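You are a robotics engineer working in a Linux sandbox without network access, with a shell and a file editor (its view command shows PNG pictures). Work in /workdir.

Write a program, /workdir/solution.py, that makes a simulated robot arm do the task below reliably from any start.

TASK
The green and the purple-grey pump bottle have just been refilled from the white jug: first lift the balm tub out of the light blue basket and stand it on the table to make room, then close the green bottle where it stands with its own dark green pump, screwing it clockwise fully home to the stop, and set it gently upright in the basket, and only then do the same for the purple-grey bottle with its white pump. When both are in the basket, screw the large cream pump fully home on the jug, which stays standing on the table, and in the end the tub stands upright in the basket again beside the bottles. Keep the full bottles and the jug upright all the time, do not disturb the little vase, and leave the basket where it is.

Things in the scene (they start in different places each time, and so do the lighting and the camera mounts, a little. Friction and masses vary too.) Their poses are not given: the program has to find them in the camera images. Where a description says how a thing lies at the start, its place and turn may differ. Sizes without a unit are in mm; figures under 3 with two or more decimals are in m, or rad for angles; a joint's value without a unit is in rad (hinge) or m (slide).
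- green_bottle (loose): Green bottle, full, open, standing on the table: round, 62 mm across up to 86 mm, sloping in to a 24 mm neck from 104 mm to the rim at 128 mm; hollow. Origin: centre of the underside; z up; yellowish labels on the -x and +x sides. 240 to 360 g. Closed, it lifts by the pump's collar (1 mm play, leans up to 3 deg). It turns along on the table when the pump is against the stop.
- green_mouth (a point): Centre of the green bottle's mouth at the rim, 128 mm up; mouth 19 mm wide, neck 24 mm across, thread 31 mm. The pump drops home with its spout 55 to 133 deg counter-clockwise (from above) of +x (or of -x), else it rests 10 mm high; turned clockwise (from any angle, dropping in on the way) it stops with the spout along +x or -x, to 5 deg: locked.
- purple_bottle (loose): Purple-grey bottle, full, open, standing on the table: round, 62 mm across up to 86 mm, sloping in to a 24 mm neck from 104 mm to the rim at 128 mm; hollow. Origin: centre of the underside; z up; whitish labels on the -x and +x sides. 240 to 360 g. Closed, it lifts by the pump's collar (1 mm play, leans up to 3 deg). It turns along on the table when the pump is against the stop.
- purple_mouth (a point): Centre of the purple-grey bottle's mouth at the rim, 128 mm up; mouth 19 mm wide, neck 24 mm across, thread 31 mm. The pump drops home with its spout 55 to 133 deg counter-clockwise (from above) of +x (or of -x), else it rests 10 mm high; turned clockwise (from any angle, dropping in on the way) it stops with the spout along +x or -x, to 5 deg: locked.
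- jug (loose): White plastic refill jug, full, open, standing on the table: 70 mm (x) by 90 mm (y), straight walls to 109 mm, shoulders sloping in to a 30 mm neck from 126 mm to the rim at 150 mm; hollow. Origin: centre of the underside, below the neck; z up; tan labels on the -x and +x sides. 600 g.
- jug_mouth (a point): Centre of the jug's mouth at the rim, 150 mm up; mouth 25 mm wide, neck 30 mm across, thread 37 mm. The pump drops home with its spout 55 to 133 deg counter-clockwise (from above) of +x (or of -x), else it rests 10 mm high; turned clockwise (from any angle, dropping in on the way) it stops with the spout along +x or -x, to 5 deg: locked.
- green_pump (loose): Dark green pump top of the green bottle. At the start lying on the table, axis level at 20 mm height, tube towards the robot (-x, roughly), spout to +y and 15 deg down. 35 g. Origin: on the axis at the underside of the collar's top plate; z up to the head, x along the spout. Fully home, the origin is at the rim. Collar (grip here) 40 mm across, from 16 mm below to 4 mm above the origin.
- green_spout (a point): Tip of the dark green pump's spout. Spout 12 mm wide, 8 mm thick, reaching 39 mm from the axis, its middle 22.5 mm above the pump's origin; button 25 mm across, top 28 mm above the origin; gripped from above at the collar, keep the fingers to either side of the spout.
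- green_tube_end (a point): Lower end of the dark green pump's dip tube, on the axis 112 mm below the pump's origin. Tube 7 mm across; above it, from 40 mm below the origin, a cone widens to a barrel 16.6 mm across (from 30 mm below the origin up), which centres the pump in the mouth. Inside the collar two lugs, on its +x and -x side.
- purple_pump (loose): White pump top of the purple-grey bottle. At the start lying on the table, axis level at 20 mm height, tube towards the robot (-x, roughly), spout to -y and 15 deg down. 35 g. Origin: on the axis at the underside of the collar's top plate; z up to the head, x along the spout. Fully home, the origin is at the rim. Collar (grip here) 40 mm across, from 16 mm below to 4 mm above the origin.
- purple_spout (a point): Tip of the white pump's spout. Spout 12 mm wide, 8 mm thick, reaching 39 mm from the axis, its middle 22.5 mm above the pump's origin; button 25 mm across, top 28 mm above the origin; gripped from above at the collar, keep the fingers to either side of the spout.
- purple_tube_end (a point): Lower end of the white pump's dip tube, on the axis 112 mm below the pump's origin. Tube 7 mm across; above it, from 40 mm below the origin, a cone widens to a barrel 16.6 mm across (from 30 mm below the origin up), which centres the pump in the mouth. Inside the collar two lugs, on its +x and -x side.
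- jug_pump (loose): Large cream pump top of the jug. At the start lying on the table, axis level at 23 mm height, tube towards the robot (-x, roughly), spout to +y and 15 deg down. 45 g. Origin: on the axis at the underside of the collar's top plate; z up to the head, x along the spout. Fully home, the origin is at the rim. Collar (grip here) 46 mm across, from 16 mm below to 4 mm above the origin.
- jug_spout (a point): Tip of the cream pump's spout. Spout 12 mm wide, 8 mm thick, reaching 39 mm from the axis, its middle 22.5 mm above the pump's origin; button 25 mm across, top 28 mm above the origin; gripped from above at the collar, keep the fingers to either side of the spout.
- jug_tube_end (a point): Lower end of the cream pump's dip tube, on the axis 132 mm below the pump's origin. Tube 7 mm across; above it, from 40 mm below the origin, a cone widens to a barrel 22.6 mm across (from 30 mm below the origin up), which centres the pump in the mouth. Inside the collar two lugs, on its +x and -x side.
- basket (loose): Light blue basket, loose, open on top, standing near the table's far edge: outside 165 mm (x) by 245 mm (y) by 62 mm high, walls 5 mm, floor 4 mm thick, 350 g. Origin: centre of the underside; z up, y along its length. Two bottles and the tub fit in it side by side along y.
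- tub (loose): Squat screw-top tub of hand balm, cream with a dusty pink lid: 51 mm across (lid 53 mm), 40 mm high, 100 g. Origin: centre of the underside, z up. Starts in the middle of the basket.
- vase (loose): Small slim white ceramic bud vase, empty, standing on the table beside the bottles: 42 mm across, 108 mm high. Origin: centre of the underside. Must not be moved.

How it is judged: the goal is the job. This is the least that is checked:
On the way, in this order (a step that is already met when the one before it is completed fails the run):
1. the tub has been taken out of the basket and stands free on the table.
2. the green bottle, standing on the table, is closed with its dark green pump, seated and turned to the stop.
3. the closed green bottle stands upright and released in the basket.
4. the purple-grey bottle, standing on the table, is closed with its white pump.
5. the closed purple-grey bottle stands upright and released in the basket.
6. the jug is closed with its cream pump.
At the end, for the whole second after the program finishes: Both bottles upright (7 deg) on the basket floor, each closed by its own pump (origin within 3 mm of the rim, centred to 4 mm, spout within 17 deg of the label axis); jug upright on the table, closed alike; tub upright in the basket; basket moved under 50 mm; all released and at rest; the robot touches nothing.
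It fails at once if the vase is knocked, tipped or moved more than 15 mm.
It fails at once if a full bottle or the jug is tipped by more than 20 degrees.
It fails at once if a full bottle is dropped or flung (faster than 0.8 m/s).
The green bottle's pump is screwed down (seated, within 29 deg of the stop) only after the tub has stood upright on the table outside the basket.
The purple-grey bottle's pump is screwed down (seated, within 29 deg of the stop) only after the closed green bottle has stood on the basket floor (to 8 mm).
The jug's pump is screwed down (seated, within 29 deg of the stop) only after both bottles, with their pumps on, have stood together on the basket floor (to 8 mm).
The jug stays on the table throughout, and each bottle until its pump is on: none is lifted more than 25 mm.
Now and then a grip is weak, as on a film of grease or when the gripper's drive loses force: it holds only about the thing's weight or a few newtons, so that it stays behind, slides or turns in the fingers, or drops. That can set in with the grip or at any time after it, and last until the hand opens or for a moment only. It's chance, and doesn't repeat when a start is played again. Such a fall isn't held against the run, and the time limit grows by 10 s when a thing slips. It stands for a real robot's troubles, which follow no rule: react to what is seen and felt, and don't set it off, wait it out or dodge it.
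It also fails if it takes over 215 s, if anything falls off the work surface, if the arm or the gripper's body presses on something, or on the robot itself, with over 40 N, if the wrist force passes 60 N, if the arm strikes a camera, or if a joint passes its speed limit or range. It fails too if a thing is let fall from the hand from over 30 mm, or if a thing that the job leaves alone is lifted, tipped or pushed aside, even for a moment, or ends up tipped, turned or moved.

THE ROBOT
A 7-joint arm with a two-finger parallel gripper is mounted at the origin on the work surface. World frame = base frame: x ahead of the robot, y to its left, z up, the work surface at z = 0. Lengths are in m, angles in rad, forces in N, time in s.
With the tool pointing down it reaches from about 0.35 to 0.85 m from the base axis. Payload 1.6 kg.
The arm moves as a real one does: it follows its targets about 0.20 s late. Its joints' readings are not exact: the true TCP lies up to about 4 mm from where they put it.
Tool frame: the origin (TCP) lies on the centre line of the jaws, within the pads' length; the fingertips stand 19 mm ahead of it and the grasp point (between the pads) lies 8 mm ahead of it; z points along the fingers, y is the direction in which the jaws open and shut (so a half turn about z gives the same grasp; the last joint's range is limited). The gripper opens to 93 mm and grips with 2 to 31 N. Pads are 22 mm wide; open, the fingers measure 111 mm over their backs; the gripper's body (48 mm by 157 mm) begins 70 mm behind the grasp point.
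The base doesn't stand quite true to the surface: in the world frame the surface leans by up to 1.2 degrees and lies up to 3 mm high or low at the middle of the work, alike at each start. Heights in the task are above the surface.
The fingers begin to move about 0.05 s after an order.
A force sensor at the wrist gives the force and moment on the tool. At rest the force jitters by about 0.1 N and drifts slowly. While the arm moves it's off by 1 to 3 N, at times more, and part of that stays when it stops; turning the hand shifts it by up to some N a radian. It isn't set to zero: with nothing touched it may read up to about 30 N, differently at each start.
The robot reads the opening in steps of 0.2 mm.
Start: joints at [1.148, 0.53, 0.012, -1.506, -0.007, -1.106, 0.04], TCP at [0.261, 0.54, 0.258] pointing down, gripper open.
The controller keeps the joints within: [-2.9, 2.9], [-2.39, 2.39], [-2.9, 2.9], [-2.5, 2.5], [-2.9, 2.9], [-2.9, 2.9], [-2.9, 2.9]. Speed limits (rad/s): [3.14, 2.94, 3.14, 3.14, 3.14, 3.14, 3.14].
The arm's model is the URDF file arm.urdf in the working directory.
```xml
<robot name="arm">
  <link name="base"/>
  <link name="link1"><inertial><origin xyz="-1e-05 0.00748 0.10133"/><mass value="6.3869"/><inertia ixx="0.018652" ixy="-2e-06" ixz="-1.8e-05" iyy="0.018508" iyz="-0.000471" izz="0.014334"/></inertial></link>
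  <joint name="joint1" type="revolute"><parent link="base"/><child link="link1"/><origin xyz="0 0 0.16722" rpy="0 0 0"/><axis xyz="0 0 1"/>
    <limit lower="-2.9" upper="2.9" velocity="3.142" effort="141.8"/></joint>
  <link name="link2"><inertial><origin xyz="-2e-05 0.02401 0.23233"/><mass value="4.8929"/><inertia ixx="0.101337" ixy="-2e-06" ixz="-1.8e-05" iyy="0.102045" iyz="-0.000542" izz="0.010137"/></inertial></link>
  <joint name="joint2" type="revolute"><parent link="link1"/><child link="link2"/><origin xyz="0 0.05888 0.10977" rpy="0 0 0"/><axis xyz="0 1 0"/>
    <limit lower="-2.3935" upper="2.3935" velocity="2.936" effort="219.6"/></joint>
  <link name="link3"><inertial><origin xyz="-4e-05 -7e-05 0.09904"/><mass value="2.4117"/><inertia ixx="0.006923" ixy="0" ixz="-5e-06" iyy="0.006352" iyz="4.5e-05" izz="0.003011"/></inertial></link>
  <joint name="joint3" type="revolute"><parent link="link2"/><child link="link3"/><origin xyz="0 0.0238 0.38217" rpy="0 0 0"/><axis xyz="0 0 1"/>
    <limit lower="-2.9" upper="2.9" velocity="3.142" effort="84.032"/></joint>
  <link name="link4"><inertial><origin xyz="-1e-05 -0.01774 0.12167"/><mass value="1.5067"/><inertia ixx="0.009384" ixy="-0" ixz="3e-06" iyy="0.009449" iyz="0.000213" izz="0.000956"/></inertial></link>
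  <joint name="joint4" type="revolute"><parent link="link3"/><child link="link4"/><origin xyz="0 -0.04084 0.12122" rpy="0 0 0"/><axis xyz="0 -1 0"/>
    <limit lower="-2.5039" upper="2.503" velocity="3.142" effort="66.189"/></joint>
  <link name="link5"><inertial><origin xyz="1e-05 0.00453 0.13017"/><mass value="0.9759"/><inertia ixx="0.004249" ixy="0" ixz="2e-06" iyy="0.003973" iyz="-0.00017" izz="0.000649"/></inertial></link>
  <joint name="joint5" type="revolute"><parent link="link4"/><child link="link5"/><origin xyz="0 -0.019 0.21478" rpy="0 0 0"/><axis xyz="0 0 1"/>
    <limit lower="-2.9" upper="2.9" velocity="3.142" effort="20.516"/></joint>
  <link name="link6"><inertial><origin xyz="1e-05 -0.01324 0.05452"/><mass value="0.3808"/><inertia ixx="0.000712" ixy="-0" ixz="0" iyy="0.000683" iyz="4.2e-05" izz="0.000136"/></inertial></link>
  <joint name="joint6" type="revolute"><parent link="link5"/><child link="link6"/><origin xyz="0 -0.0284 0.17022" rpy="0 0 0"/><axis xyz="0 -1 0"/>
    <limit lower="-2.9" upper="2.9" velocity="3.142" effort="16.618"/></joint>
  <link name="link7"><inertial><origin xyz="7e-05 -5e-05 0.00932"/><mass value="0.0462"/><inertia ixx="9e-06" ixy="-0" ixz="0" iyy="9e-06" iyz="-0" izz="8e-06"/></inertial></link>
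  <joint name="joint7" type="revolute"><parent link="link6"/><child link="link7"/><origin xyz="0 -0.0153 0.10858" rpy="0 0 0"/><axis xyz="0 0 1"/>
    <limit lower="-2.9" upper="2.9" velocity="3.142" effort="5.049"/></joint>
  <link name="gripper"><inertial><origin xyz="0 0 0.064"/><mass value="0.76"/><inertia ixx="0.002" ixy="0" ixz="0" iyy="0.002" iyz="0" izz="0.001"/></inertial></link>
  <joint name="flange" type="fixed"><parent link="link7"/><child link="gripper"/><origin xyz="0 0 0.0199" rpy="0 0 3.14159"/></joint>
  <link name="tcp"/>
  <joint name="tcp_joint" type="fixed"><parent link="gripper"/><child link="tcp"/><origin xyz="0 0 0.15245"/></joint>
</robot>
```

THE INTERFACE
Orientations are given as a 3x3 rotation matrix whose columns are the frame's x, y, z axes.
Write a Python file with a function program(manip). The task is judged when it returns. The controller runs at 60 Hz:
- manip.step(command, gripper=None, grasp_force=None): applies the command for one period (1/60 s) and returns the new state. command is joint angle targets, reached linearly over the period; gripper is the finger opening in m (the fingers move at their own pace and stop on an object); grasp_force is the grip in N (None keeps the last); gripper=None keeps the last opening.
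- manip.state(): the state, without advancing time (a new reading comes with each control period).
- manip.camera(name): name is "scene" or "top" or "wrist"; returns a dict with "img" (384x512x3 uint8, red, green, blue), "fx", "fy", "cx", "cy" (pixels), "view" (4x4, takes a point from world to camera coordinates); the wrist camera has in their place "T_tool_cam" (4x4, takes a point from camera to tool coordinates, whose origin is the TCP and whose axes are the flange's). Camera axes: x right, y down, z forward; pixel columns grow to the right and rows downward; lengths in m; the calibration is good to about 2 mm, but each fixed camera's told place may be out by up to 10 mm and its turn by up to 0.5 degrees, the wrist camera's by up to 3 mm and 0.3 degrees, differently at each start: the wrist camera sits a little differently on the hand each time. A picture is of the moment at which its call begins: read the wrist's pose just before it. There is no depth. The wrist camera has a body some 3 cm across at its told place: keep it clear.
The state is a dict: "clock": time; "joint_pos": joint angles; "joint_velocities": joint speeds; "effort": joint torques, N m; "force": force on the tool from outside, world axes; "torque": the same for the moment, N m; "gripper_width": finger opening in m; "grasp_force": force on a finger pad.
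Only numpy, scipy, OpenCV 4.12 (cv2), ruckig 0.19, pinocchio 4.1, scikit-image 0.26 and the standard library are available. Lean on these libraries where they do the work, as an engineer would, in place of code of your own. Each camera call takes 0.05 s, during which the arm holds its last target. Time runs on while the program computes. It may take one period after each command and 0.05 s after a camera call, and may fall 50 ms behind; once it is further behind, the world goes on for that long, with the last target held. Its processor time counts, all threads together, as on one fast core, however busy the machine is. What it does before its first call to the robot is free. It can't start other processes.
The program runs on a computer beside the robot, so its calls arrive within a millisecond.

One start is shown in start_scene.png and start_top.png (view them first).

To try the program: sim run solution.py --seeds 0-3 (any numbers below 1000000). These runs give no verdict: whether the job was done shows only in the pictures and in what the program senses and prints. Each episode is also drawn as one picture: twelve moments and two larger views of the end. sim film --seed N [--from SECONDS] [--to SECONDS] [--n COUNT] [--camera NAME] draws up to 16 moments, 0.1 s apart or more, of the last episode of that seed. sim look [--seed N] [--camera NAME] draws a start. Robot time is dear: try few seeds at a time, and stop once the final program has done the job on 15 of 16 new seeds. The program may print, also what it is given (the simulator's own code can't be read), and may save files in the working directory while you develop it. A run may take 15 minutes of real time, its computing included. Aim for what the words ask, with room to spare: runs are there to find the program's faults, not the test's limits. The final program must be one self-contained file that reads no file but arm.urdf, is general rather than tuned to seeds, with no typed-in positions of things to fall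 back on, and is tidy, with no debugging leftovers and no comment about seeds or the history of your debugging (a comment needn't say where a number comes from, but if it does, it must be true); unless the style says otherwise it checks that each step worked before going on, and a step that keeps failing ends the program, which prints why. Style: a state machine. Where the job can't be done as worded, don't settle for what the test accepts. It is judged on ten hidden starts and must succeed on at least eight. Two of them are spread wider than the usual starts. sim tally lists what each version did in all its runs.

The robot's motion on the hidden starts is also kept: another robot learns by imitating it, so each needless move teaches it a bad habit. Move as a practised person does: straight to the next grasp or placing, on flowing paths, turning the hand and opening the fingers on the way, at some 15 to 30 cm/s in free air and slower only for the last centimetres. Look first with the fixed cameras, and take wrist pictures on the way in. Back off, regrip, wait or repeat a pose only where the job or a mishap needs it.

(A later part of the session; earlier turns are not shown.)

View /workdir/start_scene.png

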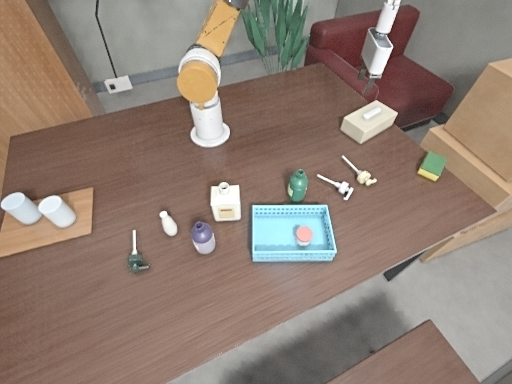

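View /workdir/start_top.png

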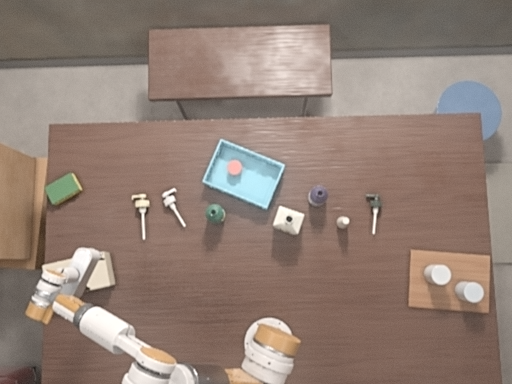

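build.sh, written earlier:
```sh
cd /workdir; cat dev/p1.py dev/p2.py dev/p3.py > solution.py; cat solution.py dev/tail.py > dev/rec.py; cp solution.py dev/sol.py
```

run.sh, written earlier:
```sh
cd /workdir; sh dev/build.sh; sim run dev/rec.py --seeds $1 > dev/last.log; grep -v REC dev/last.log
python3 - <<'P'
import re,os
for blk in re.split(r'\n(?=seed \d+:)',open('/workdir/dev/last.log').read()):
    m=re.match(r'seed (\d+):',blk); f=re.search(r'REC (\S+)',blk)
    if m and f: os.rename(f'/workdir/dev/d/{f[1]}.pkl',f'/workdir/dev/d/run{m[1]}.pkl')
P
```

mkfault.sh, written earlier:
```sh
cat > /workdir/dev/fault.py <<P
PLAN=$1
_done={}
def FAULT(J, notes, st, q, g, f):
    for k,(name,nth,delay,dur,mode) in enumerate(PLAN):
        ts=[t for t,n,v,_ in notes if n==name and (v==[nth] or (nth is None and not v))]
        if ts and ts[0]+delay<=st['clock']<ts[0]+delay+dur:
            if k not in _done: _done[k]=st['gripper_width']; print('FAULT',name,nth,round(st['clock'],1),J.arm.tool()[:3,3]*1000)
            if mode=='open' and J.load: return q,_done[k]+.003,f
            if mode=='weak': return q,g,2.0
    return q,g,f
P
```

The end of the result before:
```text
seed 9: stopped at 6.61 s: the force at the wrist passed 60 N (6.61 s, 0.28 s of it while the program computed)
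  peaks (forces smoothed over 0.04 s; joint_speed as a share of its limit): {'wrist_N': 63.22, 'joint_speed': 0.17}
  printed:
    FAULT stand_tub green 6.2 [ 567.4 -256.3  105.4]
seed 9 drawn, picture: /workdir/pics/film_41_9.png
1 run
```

```bash
cd /workdir; python3 dev/rep.py sig 9 4.5 7 >/dev/null; sim film --seed 9 --from 5.9 --to 6.6 --n 8 --camera wrist
```

View /workdir/dev/m2.png

```text
picture: /workdir/pics/part_2_9.png
```

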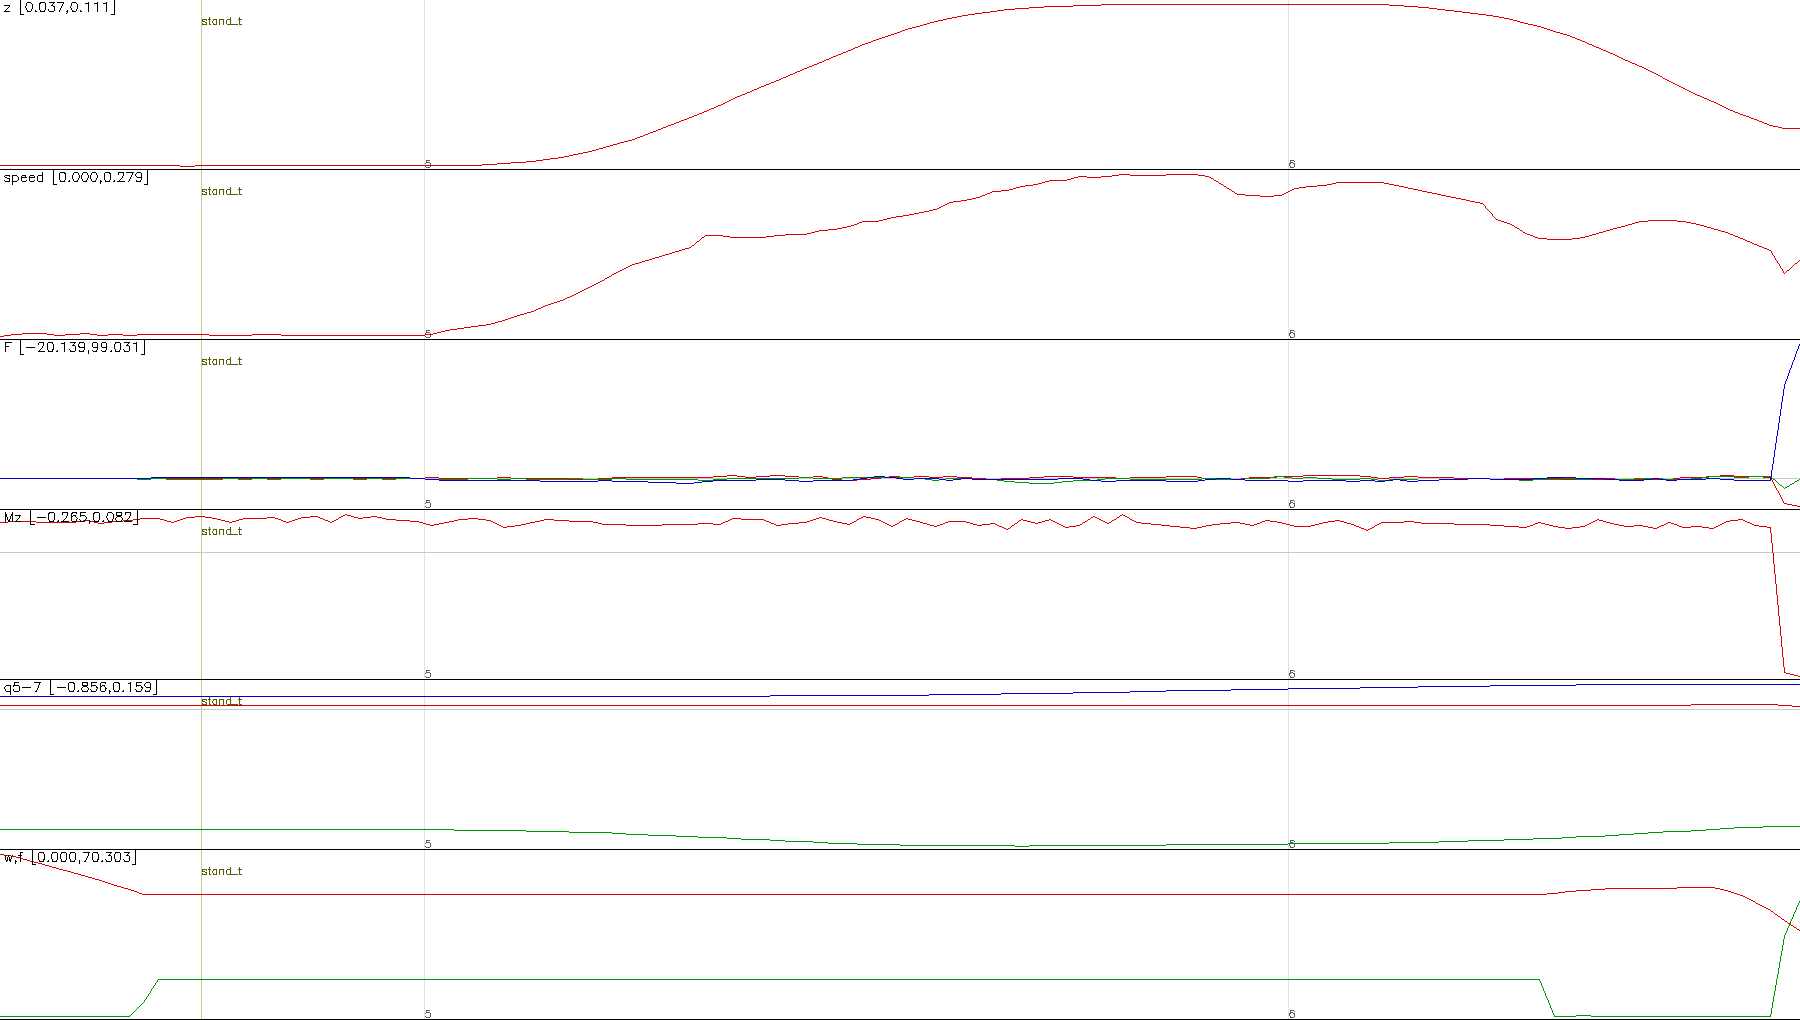

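```bash
cd /workdir && wc -l dev/p*.py && cat dev/p2.py
```

```bash
cd /workdir && sed -n 1,420p dev/p3.py
```

```bash
cd /workdir && sed -n '421,$p' dev/p3.py; cat dev/tail.py dev/mkfault.sh dev/run.sh dev/build.sh
```

```bash
cd /workdir && cat dev/p1.py
```

```text
  759 dev/p1.py
  399 dev/p2.py
  620 dev/p3.py
 1778 total


# --------------------------------------------------------------------- arm

class Mishap(Exception):
    """A step did not work; the state machine decides what comes next."""


class Contact(Mishap):
    """The hand or its load met something."""


GRASP_POINT = 8 * MM
FREE_SPEED, TURN_SPEED, JOINT_SPEED = 0.28, 1.7, 1.9
LAG_TICKS = 12
LOWER = np.array([-2.8, -2.2, -2.8, -2.43, -2.8, -2.15, -2.82])
UPPER = np.array([2.8, 2.2, 2.8, -0.3, 2.8, 2.15, 2.82])


def hand_points():
    """Points on the hand's body, the wrist camera and the wrist, in the tool frame."""
    xs, ys = np.linspace(-24, 24, 5), np.linspace(-78.5, 78.5, 14)
    body = [box(xs, ys, (-62,)), box(xs[::4], ys, (-76, -92, -115, -145)), box(xs[1:4], ys[::13], (-76, -92, -115))]
    camera = box((50, 67, 84), (-35, -18, -1), (-150, -133, -116))
    wrist = lathe([(36, -170), (38, -200), (45, -235), (60, -265), (60, -300)], 10)
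    return np.vstack(body + [camera, wrist])


def grip_pose(point, R):
    return pose(point - GRASP_POINT * R[:, 2], R)


class Arm:
    def __init__(self, manip, world):
        self.manip, self.world, self.kin = manip, world, world.kin
        self.body = hand_points()
        self.state = manip.state()
        self.q = np.array(self.state['joint_pos'])
        self.opening = self.finger_target = self.state['gripper_width']
        self.grip_force, self.grip_width, self.grip_dipped = 20.0, None, False
        self.grip_forces = deque(maxlen=8)
        self.forces = deque(maxlen=60)
        self.twists = deque(maxlen=60)

    # ---- stepping and sensing

    def step(self, q=None):
        if q is not None:
            q = np.clip(q, LOWER - 0.06, UPPER + 0.06)
            self.q = self.q + (q - self.q) / max(1, np.abs(q - self.q).max() / (2.4 * DT))
        self.finger_target += np.clip(self.opening - self.finger_target, -0.12 * DT, 0.15 * DT)
        self.state = self.manip.step(self.q, self.finger_target, self.grip_force)
        self.forces.append(np.array(self.state['force']))
        self.twists.append((self.state['joint_pos'][6], self.state['torque'][2]))
        self.grip_forces.append(self.state['grasp_force'])
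        if self.grip_width and np.ptp(self.grip_forces) > 0.25 * self.grip_force:
            self.grip_dipped = True

    def wait(self, seconds):
        for _ in range(round(seconds / DT)):
            self.step()

    def tool(self):
        return self.world.tool(np.array(self.state['joint_pos']))

    def force(self, ticks=3, ago=0):
        return np.mean(list(self.forces)[::-1][min(ago, len(self.forces) - 1):][:ticks], axis=0)

    def twist_step(self):
        """The latest rise of the moment about the vertical, over its drift with the hand's turn."""
        angle, moment = np.transpose(self.twists)
        before, now = slice(-36, -9), slice(-4, None)
        spread = angle[before] - angle[before].mean()
        slope = spread @ moment[before] / (spread @ spread + 1e-3)
        return moment[now].mean() - moment[before].mean() - slope * (angle[now].mean() - angle[before].mean())

    def picture(self, name='wrist'):
        state = self.manip.state()
        self.world.set_opening(state['gripper_width'])
        return Picture(name, self.manip.camera(name), np.array(state['joint_pos']))

    def close(self, width, force):
        """Close the fingers on a thing of the given width."""
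        self.opening, self.grip_force = 0.0, force
        widths = []
        for _ in range(60):
            self.step()
            widths.append(self.state['gripper_width'])
            if self.finger_target < widths[-1] - 8 * MM and len(widths) > 5 and np.ptp(widths[-5:]) < 0.3 * MM:
                break
        if abs(widths[-1] - width) > 4 * MM:
            self.open(width + 16 * MM)
            raise Mishap(f'the fingers closed to {widths[-1] / MM:.0f} mm, not {width / MM:.0f} mm')
        self.grip_width, self.grip_dipped = widths[-1], False
        self.grip_forces.clear()

    def open(self, opening):
        self.opening, self.finger_target = opening, self.state['gripper_width']
        self.grip_width, self.grip_dipped = None, False
        for _ in range(40):
            self.step()
            if self.state['gripper_width'] > opening - 5 * MM:
                break

    def grip_lost(self):
        """The fingers have moved on their load, or press it no longer."""
        if self.grip_width is None:
            return False
        slack = len(self.grip_forces) == self.grip_forces.maxlen and max(self.grip_forces) < 1.5
        return slack or abs(self.state['gripper_width'] - self.grip_width) > 3 * MM

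    def grip_weak(self):
        return self.state['grasp_force'] < 0.6 * self.grip_force

    def grip_dip_over(self):
        """The grip's force has wavered since the last look, and is steady again."""
        return self.grip_dipped and np.ptp(self.grip_forces) < 1

    # ---- kinematics; joint angles are as read, and joint 3 is held unless freed

    def solve(self, T, q, offset, rounds=12, damping=1e-5, lock=(2,), turn_weight=0.3):
        q = q.copy()
        for _ in range(rounds):
            now = self.kin.tool(q + offset)
            error = np.concatenate([T[:3, 3] - now[:3, 3], turn_weight * pin.log3(T[:3, :3] @ now[:3, :3].T)])
            if error @ error < 1e-10:
                break
            J = self.kin.jacobian(q + offset)
            J[3:] *= turn_weight
            J[:, lock] = 0
            dq = np.linalg.solve(J.T @ J + damping * np.eye(7), J.T @ error)
            q += dq * min(1, 0.3 / (np.abs(dq).max() + 1e-9))
        return q

    def reach(self, T, q):
        """Joint angles near q for a tool pose, or None."""
        q = self.solve(T, q, self.world.joint_offset)
        fine = np.abs(self.world.tool(q) - T).max() < 1e-3 and (q > LOWER).all() and (q < UPPER).all()
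        return q if fine else None

    def postures(self, T):
        """Rough elbow-up joint angles for a tool pose, one for each way the wrist can bend."""
        upper, fore = 0.5034, 0.385
        wrist = T[:3, 3] - 0.281 * T[:3, 2] - 0.277 * Z
        cosine = (wrist @ wrist - upper ** 2 - fore ** 2) / (2 * upper * fore)
        if abs(cosine) > 1:
            return []
        bend, base = np.arccos(cosine), heading(wrist)
        shoulder = np.arctan2(np.hypot(*wrist[:2]), wrist[2]) - np.arctan2(fore * np.sin(bend), upper + fore * cosine)
        R = (rot(Z, base) @ rot(Y, shoulder + bend)).T @ T[:3, :3] @ rot(Z, np.pi)
        a, b, c = heading(R[:, 2]), np.arccos(np.clip(R[2, 2], -1, 1)), np.arctan2(R[2, 1], -R[2, 0])
        both = [np.array([base, shoulder, 0, -bend, wrap(a + flip), sign * b, wrap(c + flip)])
                for flip, sign in ((0, -1), (np.pi, 1))]
        if T[2, 2] > -0.9 and abs(both[0][6]) > 2.65 and both[0][5] < -0.9:
            # Swinging the elbow aside brings the last joint back from its limit.
            q = both.pop(0)
            for last in (-2.65, 2.65):
                if abs(wrap(last - q[6])) < 0.6:
                    swung = self.solve(T, np.r_[q[:6], last], 0, 6, 1e-4, lock=(6,))
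                    if abs(swung[2]) < 1.1 and np.abs(self.kin.tool(swung) - T).max() < 0.01:
                        both.append(swung)
        least_bend = 0.08 if T[2, 2] < -0.99 else 0.35
        return [q for q in both if (q > LOWER).all() and (q < UPPER).all()
                and (q[5] < -least_bend or (q[5] > 0.35 and abs(q[4]) < 1.2))]

    # ---- planning

    def clearance(self, tools, opening, ignore=()):
        """Least distance of the hand and its load from the things, and from the table, at each pose.

        Distances from the vase count for less, which keeps paths further from it.
        """
        world = self.world
        parts = [self.body, world.shapes['left'].skin - Y * opening / 2, world.shapes['right'].skin + Y * opening / 2]
        things = [n for n in world.things() if n not in HAND]
        parts += [apply(world.T[n], world.shapes[n].skin) for n in things if n in world.on_tool]
        tools = np.asarray(tools)
        points = np.vstack(parts) @ tools[:, :3, :3].transpose(0, 2, 1) + tools[:, None, :3, 3]
        heights = points[..., 2] - (points[..., :2] - (0.55, 0)) @ world.plane[:2] - world.plane[2]
        which = np.nonzero(heights < 0.22)
        points = points[which]
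        least = np.full(len(tools), Shape.REACH)
        for name in things:
            if name not in world.on_tool and name not in ignore:
                shape, T = world.shapes[name], world.T[name]
                offset = points - apply(T, shape.centre)
                near = np.einsum('ij,ij->i', offset, offset) < (shape.radius + 0.025) ** 2
                if near.any():
                    gaps = shape.distance((points[near] - T[:3, 3]) @ T[:3, :3])
                    np.minimum.at(least, which[0][near], gaps * (0.65 if name == 'vase' else 1))
        return least, heights.min(1)

    @staticmethod
    def travel(qa, qb):
        return np.abs(qb - qa) @ (1, 0.5, 0.3, 0.3, 0.5, 0.3, 0.3)

    def choose(self, options, rises, want, ignore=(), afterwards=lambda key, q: 0):
        """The best of several goals (tool pose, opening, cost, key), as (joint angles, opening, key).

        Each is tested at the given heights above it, for reach and for `want` of clearance.
        """
        ranked = [(cost + self.travel(self.q, q) + afterwards(key, q), q, T, opening, key)
                  for T, opening, cost, key in options for q in self.postures(T)]
        best = (np.inf, None)
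        for cost, q, T, opening, key in sorted(ranked, key=lambda r: r[0]):
            if cost > best[0]:
                break
            gap = self.clearance([shifted(T, Z * h) for h in (0, *rises)], opening, ignore)[0].min()
            cost += 8 * (max(0, want - gap) / want) ** 2
            if cost < best[0] and gap > 0:
                q = self.reach(T, q)
                if q is not None and self.reach(shifted(T, Z * rises[-1]), q) is not None:
                    best = (cost, (q, opening, key))
        if best[1] is None:
            raise Mishap('no pose is in reach and free of other things')
        return best[1]

    def straight(self, q, legs):
        """Knots and their durations along (offset from the tool's pose at q, speed) legs."""
        T, knots, times, last = self.world.tool(q), [q], [], np.zeros(3)
        for offset, speed in legs:
            length = np.linalg.norm(offset - last)
            count = int(length / 0.02) + 1
            for share in np.arange(1, count + 1) / count:
                target = shifted(T, last + share * (offset - last))
                knots.append(self.solve(target, knots[-1], self.world.joint_offset, 5, 1e-4))
                times.append(max(length / count / speed, np.abs(knots[-1] - knots[-2]).max() / JOINT_SPEED, 1e-3))
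            last = offset
        return knots, times

    def transit(self, qa, qb, corners):
        """Knots and durations through the corner points, the hand turning evenly on the way."""
        along = np.r_[0, np.cumsum(np.linalg.norm(np.diff(corners, axis=0), axis=1) + 1e-6)]
        count = int(max(along[-1] / 0.035, np.abs(qb - qa).max() / 0.2)) + 2
        knots, times, last = [qa], [], self.world.tool(qa)
        for share in np.arange(1, count + 1) / count:
            q = qa + share * (qb - qa)
            T = self.world.tool(q)
            T[:3, 3] = [np.interp(share * along[-1], along, c) for c in corners.T]
            q = self.solve(T, q, self.world.joint_offset, 4, 1e-4, lock=(2, 4, 6), turn_weight=0.06)
            T = self.world.tool(q)
            times.append(max(np.linalg.norm(T[:3, 3] - last[:3, 3]) / FREE_SPEED,
                             np.linalg.norm(pin.log3(T[:3, :3] @ last[:3, :3].T)) / TURN_SPEED,
                             np.abs(q - knots[-1]).max() / JOINT_SPEED, 1e-3))
            knots.append(q)
            last = T
        return knots, times

    @staticmethod
    def smooth(knots, times, width=27):
        """One joint target a period, with starts, stops and corners rounded."""
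        clock = np.r_[0, np.cumsum(times)]
        ticks = np.arange(-width + 1, clock[-1] / DT + width) * DT
        window = np.hanning(width + 2)[1:-1]
        return np.column_stack([np.convolve(np.interp(ticks, clock, j), window / window.sum(), 'valid')
                                for j in np.transpose(knots)])

    def plan(self, q_goal, opening, leave, arrive, margin=14 * MM):
        """The shortest clear path: straight legs off the start, an arc, straight legs to the goal."""
        out, out_times = self.straight(self.q, leave)
        into, into_times = self.straight(q_goal, arrive)
        a, b = (self.world.tool(q)[:3, 3] for q in (out[-1], into[-1]))
        across = np.cross(Z, b - a) / (np.linalg.norm((b - a)[:2]) + 1e-6)
        routes = [np.array([a, b])]
        for height in np.arange(min(a[2], b[2]) + 0.03, 0.4, 0.035):
            for inset, aside in ((0.25, 0), (0, 0), (0.25, 0.07), (0.25, -0.07), (0.2, 0.14), (0.2, -0.14)):
                vias = np.array([a + s * (b - a) + aside * across for s in (inset, 1 - inset)])
                vias[:, 2] = np.maximum(vias[:, 2], height)
                routes.append(np.vstack([a, vias, b]))
        # A load is kept low, so that it cannot fall far.
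        height_cost = 1.5 if self.grip_width else 0.5
        costs = [np.linalg.norm(np.diff(r, axis=0), axis=1).sum() + height_cost * r[:, 2].max() for r in routes]
        rough = [self.world.tool(out[-1] + s * (into[-1] - out[-1])) for s in np.linspace(0, 1, 14)]
        best = (np.inf, None, 0)
        for i in np.argsort(costs):
            if costs[i] > best[0]:
                break
            along = np.r_[0, np.cumsum(np.linalg.norm(np.diff(routes[i], axis=0), axis=1) + 1e-6)]
            for T, s in zip(rough, np.linspace(0, along[-1], 14)):
                T[:3, 3] = [np.interp(s, along, c) for c in routes[i].T]
            if self.clearance(rough[1:-1], opening)[0].min() < 2 * MM:
                continue
            knots, times = self.transit(out[-1], into[-1], routes[i])
            path = self.smooth(out + knots[1:] + into[-2::-1], out_times + times + into_times[::-1])
            if (path < LOWER - 0.05).any() or (path > UPPER + 0.05).any():
                continue
            first = int(sum(out_times) / DT) + 10
            tools = [self.world.tool(q) for q in path[first:first + int(sum(times) / DT) + 9:3]]
            gaps = np.minimum(*self.clearance(tools, opening))
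            cost = costs[i] + 0.1 * ((np.maximum(margin - gaps, 0) / margin * 2) ** 2).sum()
            if cost < best[0]:
                best = (cost, path, gaps.min())
        if best[1] is None or best[2] < 1 * MM:
            raise Mishap('no clear path')
        return best[1]

    # ---- moving

    def follow(self, path, goal=None, look=None, marks=(), guard=None, until=None, fingers=None):
        """Run a path. At each mark (a distance still to go) look, and bend the path to goal().

        `guard` reports a contact, `until` ends the path early, and `fingers` is
        (distance gone, opening to take on then).
        """
        tools = np.array([self.kin.tool(q) for q in path])
        to_go = np.r_[np.cumsum(np.linalg.norm(np.diff(tools[::-1, :3, 3], axis=0), axis=1))[::-1], 0]
        marks = deque(sorted(marks, reverse=True))
        wanted, eased, bend = np.zeros((3, 6))
        drift, at, rate, next_look, problem = np.zeros(7), 0.0, 1.0, 30, None
        trail = deque([0] * LAG_TICKS, maxlen=LAG_TICKS)
        end = len(path) - 1
        while at < end or np.abs(wanted - bend).max() > 0.2 * MM:
            # A large correction slows the path, so that it is made before arriving.
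            pending = np.linalg.norm((wanted - bend) * np.repeat([1, 0.1], 3))
            pace = 0 if problem else 1 / (1 + (pending / (3 * MM + 0.05 * to_go[int(at)])) ** 2)
            rate += np.clip(pace - rate, -0.08, 0.05)
            if problem and (rate <= 0 or at == end):
                break
            at = min(at + rate, end)
            eased += 0.22 * (wanted - eased)
            bend += 0.22 * (eased - bend)
            i = min(int(at), end - 1)
            q = path[i] + (at - i) * (path[i + 1] - path[i])
            if bend.any():
                drift = self.solve(self.kin.tool(q) @ nudged(pose(), bend), q + 0.9 * drift, 0, 1, 2e-4) - q
            self.step(q + drift)
            trail.append(int(at))
            left = to_go[trail[0]]
            self.watch(guard, left)
            if until and until():
                break
            if fingers and to_go[0] - left > fingers[0]:
                self.opening = fingers[1]
            if not problem and self.grip_lost():
                problem = Mishap('the grip gave way')
            due = bool(marks) and left <= marks[0]
            if look and not problem and at >= next_look and (due or self.grip_dip_over()):
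                while marks and left <= marks[0]:
                    marks.popleft()
                next_look = at + LAG_TICKS
                try:
                    look()
                    target = self.kin.tool(self.solve(goal(), path[-1], self.world.joint_offset))
                    wanted = self.correction(tools[-1], target)
                    # The path has waited for the picture: catch up most of it.
                    at = min(at + 2 * rate, end)
                except Mishap as mishap:
                    problem = mishap
        target = self.kin.tool(self.q)
        for _ in range(30):
            lag = np.abs(self.kin.tool(np.array(self.state['joint_pos'])) - target)[:3]
            if (lag * (0.1, 0.1, 0.1, 1)).max() < 0.8 * MM:
                break
            self.step()
            self.watch(guard, to_go[int(at)])
        if problem:
            raise problem

    @staticmethod
    def correction(planned, target):
        change = inverse(planned) @ target
        twist = np.r_[change[:3, 3], pin.log3(change[:3, :3])]
        if np.linalg.norm(twist[:3]) > 0.04 or np.linalg.norm(twist[3:]) > 14 * DEG:
            raise Mishap('the goal has moved')
        return twist

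    def watch(self, guard, to_go):
        """Stop where the arm is on a bump, or when the guard says so."""
        jolt = self.force() - self.force(12, ago=15)
        if np.hypot(*jolt[:2]) > 12 or not -25 < jolt[2] < 14 or (guard and guard(to_go)):
            self.q = np.array(self.state['joint_pos'])
            self.wait(0.1)
            raise Contact('the hand met something')

    def slide(self, legs, guard=None):
        self.follow(self.smooth(*self.straight(self.q, legs), width=15), guard=guard)

    def pressing(self, limit, within=np.inf):
        """A guard for an upward push over the last `within` of a path."""
        rest = []

        def guard(to_go):
            if to_go > within:
                return False
            if not rest:
                rest.append(self.force(12, ago=2)[2])
            return self.force()[2] - rest[0] > limit
        return guard

    def turn(self, centre, axis, legs, until=None):
        """Turn clockwise about an axis along (angle from the start, speed) legs."""
        T, knots, times, last = self.world.tool(self.q), [self.q], [], 0
        for angle, speed in legs:
            for a in np.linspace(last, angle, 8)[1:]:
                target = pose(centre, rot(axis, -a)) @ shifted(T, -centre)
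                knots.append(self.solve(target, knots[-1], self.world.joint_offset))
                times.append(max(abs(angle - last) / 7 / speed, 1e-3))
            last = angle
        self.follow(self.smooth(knots, times, width=15), until=until)
```

```text


# --------------------------------------------------------------------- job

# Width of each thing where it is gripped, and the height of that place on its axis.
GRIP = {'tub': (52 * MM, 27 * MM), 'green': (62 * MM, 55 * MM), 'purple': (62 * MM, 55 * MM),
        **{pump: (width, -6 * MM) for pump, width in COLLAR.items()}}
SLOTS = {'green': -72 * MM, 'purple': 4 * MM, 'tub': 78 * MM}
HIGH = 10 * MM
GATE, GATE_MIDDLE = (55 * DEG, 133 * DEG), 94 * DEG
DOWN = rot(X, np.pi)
YAWS = np.arange(0, 360, 12) * DEG
MAX_TRIES = 5


class GiveUp(Exception):
    """The job cannot be finished."""


class Job:
    """Each state is a method that returns the next state; None ends the program."""

    def __init__(self, manip):
        self.world = World()
        self.arm = Arm(manip, self.world)
        self.to_close = ['green', 'purple', 'jug']
        self.subject = None     # the thing being worked on
        self.load = None        # the thing between the fingers
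        self.taken_from = None  # its pose when it was gripped
        self.seat = None        # the pump's height over the rim, once it is in the mouth
        self.turned = set()     # vessels whose pump has been turned
        self.locked = set()     # vessels whose pump is at the stop
        self.leave = []         # straight legs on which the hand gets clear of its present place
        self.slot_side = 1
        self.empty_force = 0.0
        self.tries = Counter()

    def run(self):
        state = self.survey
        try:
            while state:
                try:
                    state = state()
                except Mishap as mishap:
                    print(f"{self.arm.state['clock']:.1f} s: {state.__name__} ({self.subject}): {mishap}")
                    key = (state.__name__, len(self.to_close))
                    self.tries[key] += 1
                    if self.tries[key] >= MAX_TRIES:
                        raise GiveUp(f'{state.__name__} failed {MAX_TRIES} times, last because {mishap}')
                    state = self.recover
        except GiveUp as reason:
            print(f'Giving up: {reason}.')

    # ---- what is where

    @property
    def vessel(self):
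        return self.to_close[0] if self.to_close else None

    @property
    def pump(self):
        return f'{self.vessel}_pump'

    def pose_of(self, name):
        return self.world.where(name, self.arm.tool())

    def mouth(self):
        return apply(self.world.T[self.vessel], Z * RIM[self.vessel])

    def slot(self, name):
        return apply(self.world.T['basket'], np.array([0, self.slot_side * SLOTS[name], FLOOR]))

    def in_basket(self, point):
        return (np.abs(apply(inverse(self.world.T['basket']), point)[:2]) < BASKET_INSIDE[2, :2]).all()

    def to_stop(self, spout):
        """The clockwise turn from a spout direction to the stop, for a pump that is home."""
        return (spout - self.world.label_axis(self.vessel) + 25 * DEG) % np.pi - 25 * DEG

    def to_gate(self, spout):
        """The clockwise turn that brings a pump resting high to where it drops."""
        return (spout - self.world.label_axis(self.vessel) - GATE_MIDDLE - 10 * DEG) % np.pi

    def turn_needed(self, spout, seat):
        return self.to_gate(spout) + GATE_MIDDLE + 10 * DEG if seat else self.to_stop(spout)

    def room(self, spots, but):
        """Free distance round table spots, less what the later grasps need."""
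        world, room = self.world, np.full(len(spots), np.inf)
        for name in world.things():
            if name not in world.on_tool and name not in but:
                points = apply(world.T[name], world.shapes[name].skin[::3])
                if name in COLLAR:
                    points = np.vstack([points, apply(world.T[name], Z * np.array([[0.06], [0.11]]))])
                extra = {'vase': 0.03, 'basket': -0.02}.get(name, 0)
                room = np.minimum(room, cdist(spots[:, :2], points[:, :2]).min(1) - extra)
        return room

    def parking_spot(self, then):
        """A bare place on the table, near the hand and on the way to `then`."""
        spots = np.array([(r * np.cos(a), r * np.sin(a), 0) for r in np.arange(0.42, 0.74, 0.02)
                          for a in np.arange(-44, 45, 2) * DEG])
        crowded = np.maximum(0.085 - self.room(spots, ()), 0)
        near_edge = np.maximum(spots[:, 0] - self.world.T['basket'][0, 3], 0)
        detour = 2 * np.linalg.norm(spots - self.arm.tool()[:3, 3], axis=1) + np.linalg.norm(spots - then, axis=1)
        return spots[(detour + 30 * (crowded + near_edge)).argmin()]

    # ---- looking

    def look(self, *first):
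        """Take a wrist picture; check the load, refine the named things, then whatever else is in view."""
        world, pic = self.world, self.arm.picture()
        if self.load:
            self.check_load(pic)
        for name in (*first, *(n for n in world.things() if n not in world.on_tool and n not in first)):
            if name in first:
                world.loosen(name, 0.4 * MM)
            if world.observe(pic, name) and name in world.label_votes and name not in self.turned:
                world.read_label(pic, name)

    def slipped_poses(self, slides, pivots):
        """Poses of the load after sliding down between the pads (mm) and pivoting on them (degrees)."""
        T = self.world.T[self.load]
        down = -self.arm.tool()[2, :3] * (1, 0, 1)
        down /= np.linalg.norm(down) + 1e-6
        centre = Z * GRASP_POINT
        return [pose(centre + down * slide * MM, rot(Y, pivot * DEG)) @ shifted(T, -centre)
                for slide in slides for pivot in pivots]

    def refit_load(self, pic, candidates, need):
        spin_sd = 0 if self.load in ROUND else 4 * DEG
        turn_sd = np.column_stack([self.world.T[self.load][:3, 2] * spin_sd, Y * 4 * DEG, X * DEG, Z * DEG])
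        return self.world.best_of(pic, self.load, candidates, (2.5 * MM, 0.5 * MM, 2.5 * MM), turn_sd, need)

    def check_load(self, pic):
        world, arm = self.world, self.arm
        world.loosen(self.load, (0.4 * MM, 0.1 * MM, 0.4 * MM), (0.2 * DEG, 0.7 * DEG, 0.2 * DEG))
        quality = world.quality(pic, self.load)
        doubt, arm.grip_dipped = arm.grip_dipped or quality < 0.56, False
        candidates = self.slipped_poses((3,), (0, -8, 8, -16, 16)) + self.slipped_poses((9,), (0,))
        if not (doubt and self.refit_load(pic, candidates, max(0.55, quality + 0.07))):
            if quality < (0.43 if self.load in COLLAR else 0.3):
                raise Mishap('the load is not where it was in the hand')
            world.observe(pic, self.load)
        self.hang_partner()
        if self.vessel in world.on_tool and arm.force(24)[2] > self.empty_force - 1:
            if world.quality(pic, self.vessel) < 0.45 and self.pose_of(self.vessel)[2, 3] > 0.02:
                raise Mishap('the bottle did not come along with its pump')

    def hang_partner(self):
        """A closed bottle and its pump move as one."""
        world = self.world
        if self.vessel in self.locked and self.load in (self.vessel, self.pump):
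            other, sign = (self.vessel, -1) if self.load == self.pump else (self.pump, 1)
            T = world.T[self.load] @ pose(sign * Z * RIM[self.vessel])
            world.put(other, T, 1 * MM, 1.5 * DEG, on_tool=True)

    # ---- moving and gripping

    def move(self, q, opening, goal, arrive, watch, marks, guard=None):
        """Leave the last place, cross over and arrive along straight legs, looking at `watch`."""
        arm = self.arm
        path = arm.plan(q, max(opening, arm.state['gripper_width']), self.leave, arrive)
        clear = np.linalg.norm(self.leave[-1][0]) if self.leave else 0
        arm.follow(path, goal, lambda: self.look(*watch), marks, guard,
                   fingers=None if self.load else (clear, opening))

    def take(self, name, force):
        """Close on a thing; the fingers centre it, and from now on it moves with the tool."""
        arm, world = self.arm, self.world
        self.empty_force = arm.force(8)[2]
        arm.close(GRIP[name][0], force)
        if arm.grip_weak():
            print(f'The grip on the {name} is weak: gripping again.')
            arm.open(GRIP[name][0] + 11 * MM)
            arm.close(GRIP[name][0], force)
        self.load, self.taken_from = name, world.T[name]
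        T = inverse(arm.tool()) @ world.T[name]
        T[1, 3] -= apply(T, Z * GRIP[name][1])[1]
        world.put(name, T, (1 * MM, 0.5 * MM, 1 * MM), 1.5 * DEG, on_tool=True)
        self.hang_partner()

    def release(self, opening):
        """Open the fingers and leave the load where it is."""
        world, tool = self.world, self.arm.tool()
        for name in world.things():
            if name in world.on_tool and name not in HAND:
                world.put(name, tool @ world.T[name], 1.5 * MM, 2 * DEG)
        self.load = None
        self.arm.open(opening)
        self.leave = [(-tool[:3, 2] * 0.05, 0.18)]

    def set_down(self, name, point, rise, watch=(), awkward=lambda R: 0):
        """Carry a thing upright to point(), lower it until it is felt to stand, and let go."""
        arm, world = self.arm, self.world
        opening = arm.grip_width + 14 * MM

        def standing(yaw, height):
            return pose(point() + Z * height, world.level_frame(yaw)) @ inverse(world.T[name])
        options = [(standing(yaw, 8 * MM), opening, awkward(rot(Z, yaw)), yaw) for yaw in YAWS]
        q, _, yaw = arm.choose(options, (0.03, 0.06, rise), 9 * MM)
        depth = 5 * MM
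        arrive = [(Z * (depth + 3.5 * MM), 0.008), (Z * (depth + 15 * MM), 0.045), (Z * (depth + rise), 0.2)]
        try:
            self.move(arm.solve(standing(yaw, -depth), q, world.joint_offset), arm.grip_width,
                      lambda: standing(yaw, -depth), arrive, watch, (1, 0.2, 0.11, 0.055), arm.pressing(2.2, 0.02))
        except Contact:
            if self.pose_of(name)[2, 3] > point()[2] + 9 * MM:
                raise
        else:
            print(f'The {name} was not felt to touch down.')
        if abs(arm.state['gripper_width'] - arm.grip_width) > 3 * MM:
            raise Mishap('the grip gave way')
        self.release(opening)
        world.rest(name, world.T[name], 1.5 * MM, 0, FLOOR * self.in_basket(point()))

    # ---- states

    def survey(self):
        arm, world = self.arm, self.world
        world.set_opening(arm.state['gripper_width'])
        missing = world.survey({n: arm.manip.camera(n) for n in World.CAMERAS}, arm.q)
        if missing:
            raise GiveUp(f'the {missing} was not found')
        arm.step()
        # The bottles are carried higher, where the reach is shorter: they get the nearer end.
        basket = world.T['basket']
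        self.slot_side = np.sign(basket[:3, 1] @ (1.5 * basket[:3, 3] - 0.5 * world.T['green'][:3, 3])) or 1
        return self.grip_tub

    def grip_tub(self):
        self.subject, self.taken_from = 'tub', None
        arm, world = self.arm, self.world

        def grasp(yaw):
            return grip_pose(apply(world.T['tub'], Z * GRIP['tub'][1]), world.level_frame(yaw) @ DOWN)
        options = [(grasp(yaw), GRIP['tub'][0] + 20 * MM, 0, yaw) for yaw in YAWS]
        q, opening, yaw = arm.choose(options, (0.03, 0.06), 14 * MM, ignore=('tub',))
        watch = ('basket', 'tub') if self.to_close else ('tub',)
        self.move(q, opening, lambda: grasp(yaw), [(Z * 12 * MM, 0.07), (Z * 0.06, 0.18)], watch,
                  (0.42, 0.28, 0.16, 0.07), arm.pressing(7, 0.04))
        self.take('tub', 16)
        self.leave = [(Z * 15 * MM, 0.1), (Z * 0.06, 0.22)]
        return self.stand_tub

    def stand_tub(self):
        if self.to_close:
            spot = self.parking_spot(self.world.T[self.pump][:3, 3])
            self.set_down('tub', lambda: spot + Z * self.world.ground(spot), 0.05)
            return self.pick_pump
        self.set_down('tub', lambda: self.slot('tub'), 0.085, ('basket',))
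        return self.finish

    def grip_lying(self, name, force):
        """Grip a lying thing with the hand slanted towards its top, ready to stand it up."""
        arm, world = self.arm, self.world
        width, place = GRIP[name]

        def grasp(slant, roll, flip):
            T = world.T[name]
            axis = T[:3, 2]
            side = np.cross(world.up(), axis)
            side /= np.linalg.norm(side)
            frame = np.column_stack([axis, side, np.cross(axis, side)])
            point = apply(T, Z * min(place, world.shapes[name].centre[2] if name == 'tub' else place))
            point = point + frame[:, 2] * (0.5 * MM + 20 * MM * abs(roll))
            return grip_pose(point, frame @ rot(X, roll) @ rot(Y, slant) @ DOWN @ rot(Z, flip))
        options = []
        slants = np.array([48, 42, 36, 30, 24, 18, 10, 0] if name in COLLAR else [55, 45, 38]) * DEG
        for key in product(slants, (0, 0.15, -0.15), (0, np.pi)):
            cost = 2.5 * abs(key[0] - 42 * DEG) + 8 * abs(key[1]) + key[2]
            options += [(grasp(*key), width + 18 * MM, cost, key), (grasp(*key), width + 11 * MM, cost + 0.8, key)]
        # With the spout sideways the fingers pass it; otherwise it has to be kept clear of.
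        ignore = (name,) if abs(world.T[name][2, 0] + 0.25) < 0.25 or name in ROUND else ()
        q, opening, key = arm.choose(options, (0.025, 0.05, 0.08), 8 * MM, ignore)
        self.move(q, opening, lambda: grasp(*key), [(Z * 10 * MM, 0.05), (Z * 35 * MM, 0.1), (Z * 0.08, 0.18)],
                  (name,), (0.3, 0.17, 0.095, 0.05), arm.pressing(6, 0.06))
        self.take(name, force)
        self.leave = [(Z * 15 * MM, 0.1), (Z * 0.08, 0.24)]

    def pick_pump(self):
        self.subject, self.seat, self.taken_from = self.pump, None, None
        self.grip_lying(self.pump, 20)
        return self.insert_pump

    def collar_grasp(self, T, flip):
        """From above, with the fingers to either side of the spout."""
        frame = self.world.level_frame(heading(T[:3, 0]) + flip)
        return grip_pose(apply(T, Z * GRIP[self.pump][1]), frame @ DOWN)

    @staticmethod
    def cramped(q, turn):
        """Cost of the last joint running out before the turn is done."""
        short = q[6] + turn + 25 * DEG - UPPER[6]
        return 3 + short if short > 0 else 0

    def insert_pump(self):
        arm, world, pump, tube = self.arm, self.world, self.pump, TUBE[self.pump]

        def seated(spout, height=2 * MM):
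            return pose(self.mouth() + Z * height, world.level_frame(spout))

        def tool_for(spout):
            return seated(spout) @ inverse(world.T[pump])

        def off_gate(spout):
            return abs(wrap(spout - world.label_axis(self.vessel) - GATE_MIDDLE, np.pi)) / DEG

        def screwing(spout, q):
            turn = self.turn_needed(spout, off_gate(spout) > 39)
            return 0.3 * turn + min((arm.travel(q, then) + self.cramped(then, turn) for flip in (0, np.pi)
                                     for then in arm.postures(self.collar_grasp(seated(spout), flip))), default=9)
        # Well inside the gate is best, and its edges are worst.
        options = [(tool_for(spout), arm.grip_width + 16 * MM,
                    np.interp(off_gate(spout), (14, 25, 32, 48, 56), (0, 0.4, 4, 4, 1.2)), spout)
                   for spout in np.arange(0, 360, 8) * DEG]
        q, opening, spout = arm.choose(options, (0.03, 0.06, tube + 0.04), 12 * MM, (self.vessel,), screwing)
        creep = 0.008 if off_gate(spout) > 39 else 0.025
        heights = ((12 * MM, creep), (40 * MM, 0.075), (tube - 10 * MM, 0.16), (tube + 14 * MM, 0.05), (tube + 0.04, 0.1))
        marks = (2, *(tube + d for d in (0.26, 0.15, 0.08, 0.042, 0.02)))
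        jaw = heading(tool_for(spout)[:3, 1])

        def goal():
            return tool_for(spout + jaw - heading(tool_for(spout)[:3, 1]))
        self.seat = 0
        try:
            self.move(q, arm.grip_width, goal, [(world.up() * h, v) for h, v in heights],
                      (self.vessel,), marks, arm.pressing(4, tube + 10 * MM))
        except Mishap as mishap:
            height = self.pose_of(pump)[2, 3] - self.mouth()[2]
            self.seat = None
            if not isinstance(mishap, Contact) or height > HIGH + 6 * MM:
                raise
            self.seat = HIGH if height > HIGH / 2 else 0
        self.release(opening)
        world.put(pump, seated(heading(world.T[pump][:3, 0]), self.seat), 1.5 * MM, (DEG, DEG, 4 * DEG))
        world.loosen(self.vessel, (1 * MM, 1 * MM, 0))
        return self.grip_collar

    def grip_collar(self):
        arm, world, pump = self.arm, self.world, self.pump
        turn = 0 if self.vessel in self.locked else self.turn_needed(heading(world.T[pump][:3, 0]), self.seat)
        options = [(self.collar_grasp(world.T[pump], flip), COLLAR[pump] + 18 * MM, 0, flip) for flip in (0, np.pi)]
        q, opening, flip = arm.choose(options, (0.025, 0.05), 8 * MM, (pump, self.vessel),
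                                      lambda key, q: self.cramped(q, turn))
        self.move(q, opening, lambda: self.collar_grasp(world.T[pump], flip), [(Z * 12 * MM, 0.06), (Z * 0.05, 0.12)],
                  (pump, self.vessel), (0.09, 0.055, 0.03), arm.pressing(6, 0.04))
        self.take(pump, 28)
        return self.drop_pump_home if self.seat else self.screw

    def turn_pump(self, legs, until=None):
        self.turned.add(self.vessel)
        limit = UPPER[6] - self.arm.q[6]
        self.arm.turn(self.pose_of(self.pump)[:3, 3], self.world.up(),
                      [(np.clip(angle, 0, limit), speed) for angle, speed in legs], until)

    def drop_pump_home(self):
        """Turn a pump that rests high until its lugs pass the thread, and lower it."""
        arm = self.arm
        for turn in (self.to_gate(heading(self.pose_of(self.pump)[:3, 0])), 60 * DEG, 60 * DEG):
            if arm.q[6] + turn > UPPER[6]:
                break
            self.turn_pump([(turn, 1.5)])
            start = arm.tool()[2, 3]
            try:
                arm.slide([(-Z * (HIGH - 2 * MM), 0.02), (-Z * (HIGH + 2 * MM), 0.006)], arm.pressing(4))
            except Contact:
                pass
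            if start - arm.tool()[2, 3] > 0.6 * HIGH:
                self.seat = 0
                return self.screw
        raise Mishap('the pump did not drop home')

    def screw(self):
        """Turn clockwise until the stop shows as a step in the wrist's moment."""
        arm, world, vessel, pump = self.arm, self.world, self.vessel, self.pump
        start = arm.q[6]
        angle = 0 if vessel in self.locked else max(self.to_stop(heading(self.pose_of(pump)[:3, 0])), 0)
        # A pump seen at its stop already is only tightened: no step can be told from the start of the turn.
        tightening = angle < 12 * DEG
        past = 14 * DEG if tightening or vessel == 'jug' else 25 * DEG
        felt = []

        def turned():
            return arm.state['joint_pos'][6] - start

        def at_stop():
            if not tightening and turned() > angle - 8 * DEG and arm.twist_step() > 0.02:
                felt.append(turned())
            return bool(felt) and turned() > angle + 2 * DEG
        self.turn_pump([(angle - 22 * DEG, 1.6), (angle + past, 0.55)], at_stop)
        print('screw', vessel, 'angle', angle / DEG, 'felt', np.array(felt[:1]) / DEG, turned() / DEG, arm.state['clock'])
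        on_time = felt and felt[0] < angle + 16 * DEG
        if not (on_time or tightening and turned() > angle + past - 3 * DEG):
            raise Mishap('the stop was not felt where it should be')
        if arm.grip_weak() and (tightening or vessel != 'jug'):
            raise Mishap('the grip is too weak to be trusted')
        self.locked.add(vessel)
        if vessel != 'jug':
            T = self.pose_of(pump)
            rim = world.ground(T[:3, 3]) + FLOOR * self.in_basket(T[:3, 3]) + RIM[vessel]
            world.T[pump] = shifted(world.T[pump], (rim - T[2, 3]) * arm.tool()[2, :3])
            self.hang_partner()
            return self.stow_bottle
        self.release(COLLAR[pump] + 18 * MM)
        spout = heading(world.T[pump][:3, 0])
        world.rest(vessel, pose(world.T[vessel][:3, 3], world.level_frame(spout)), 2 * MM, 4 * DEG)
        self.to_close.pop(0)
        return self.grip_tub

    def stow_bottle(self):
        self.subject = bottle = self.vessel
        free_end = self.slot_side * self.world.T['basket'][:3, 1]
        self.leave = [(Z * 10 * MM, 0.07), (Z * 0.04, 0.18)]
        # The spout must not hang over the place of the next thing.
        self.set_down(bottle, lambda: self.slot(bottle), 0.085, ('basket',), lambda R: 2.0 * (R[:, 0] @ free_end > 0.6))
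        self.to_close.pop(0)
        return self.pick_pump

    def finish(self):
```

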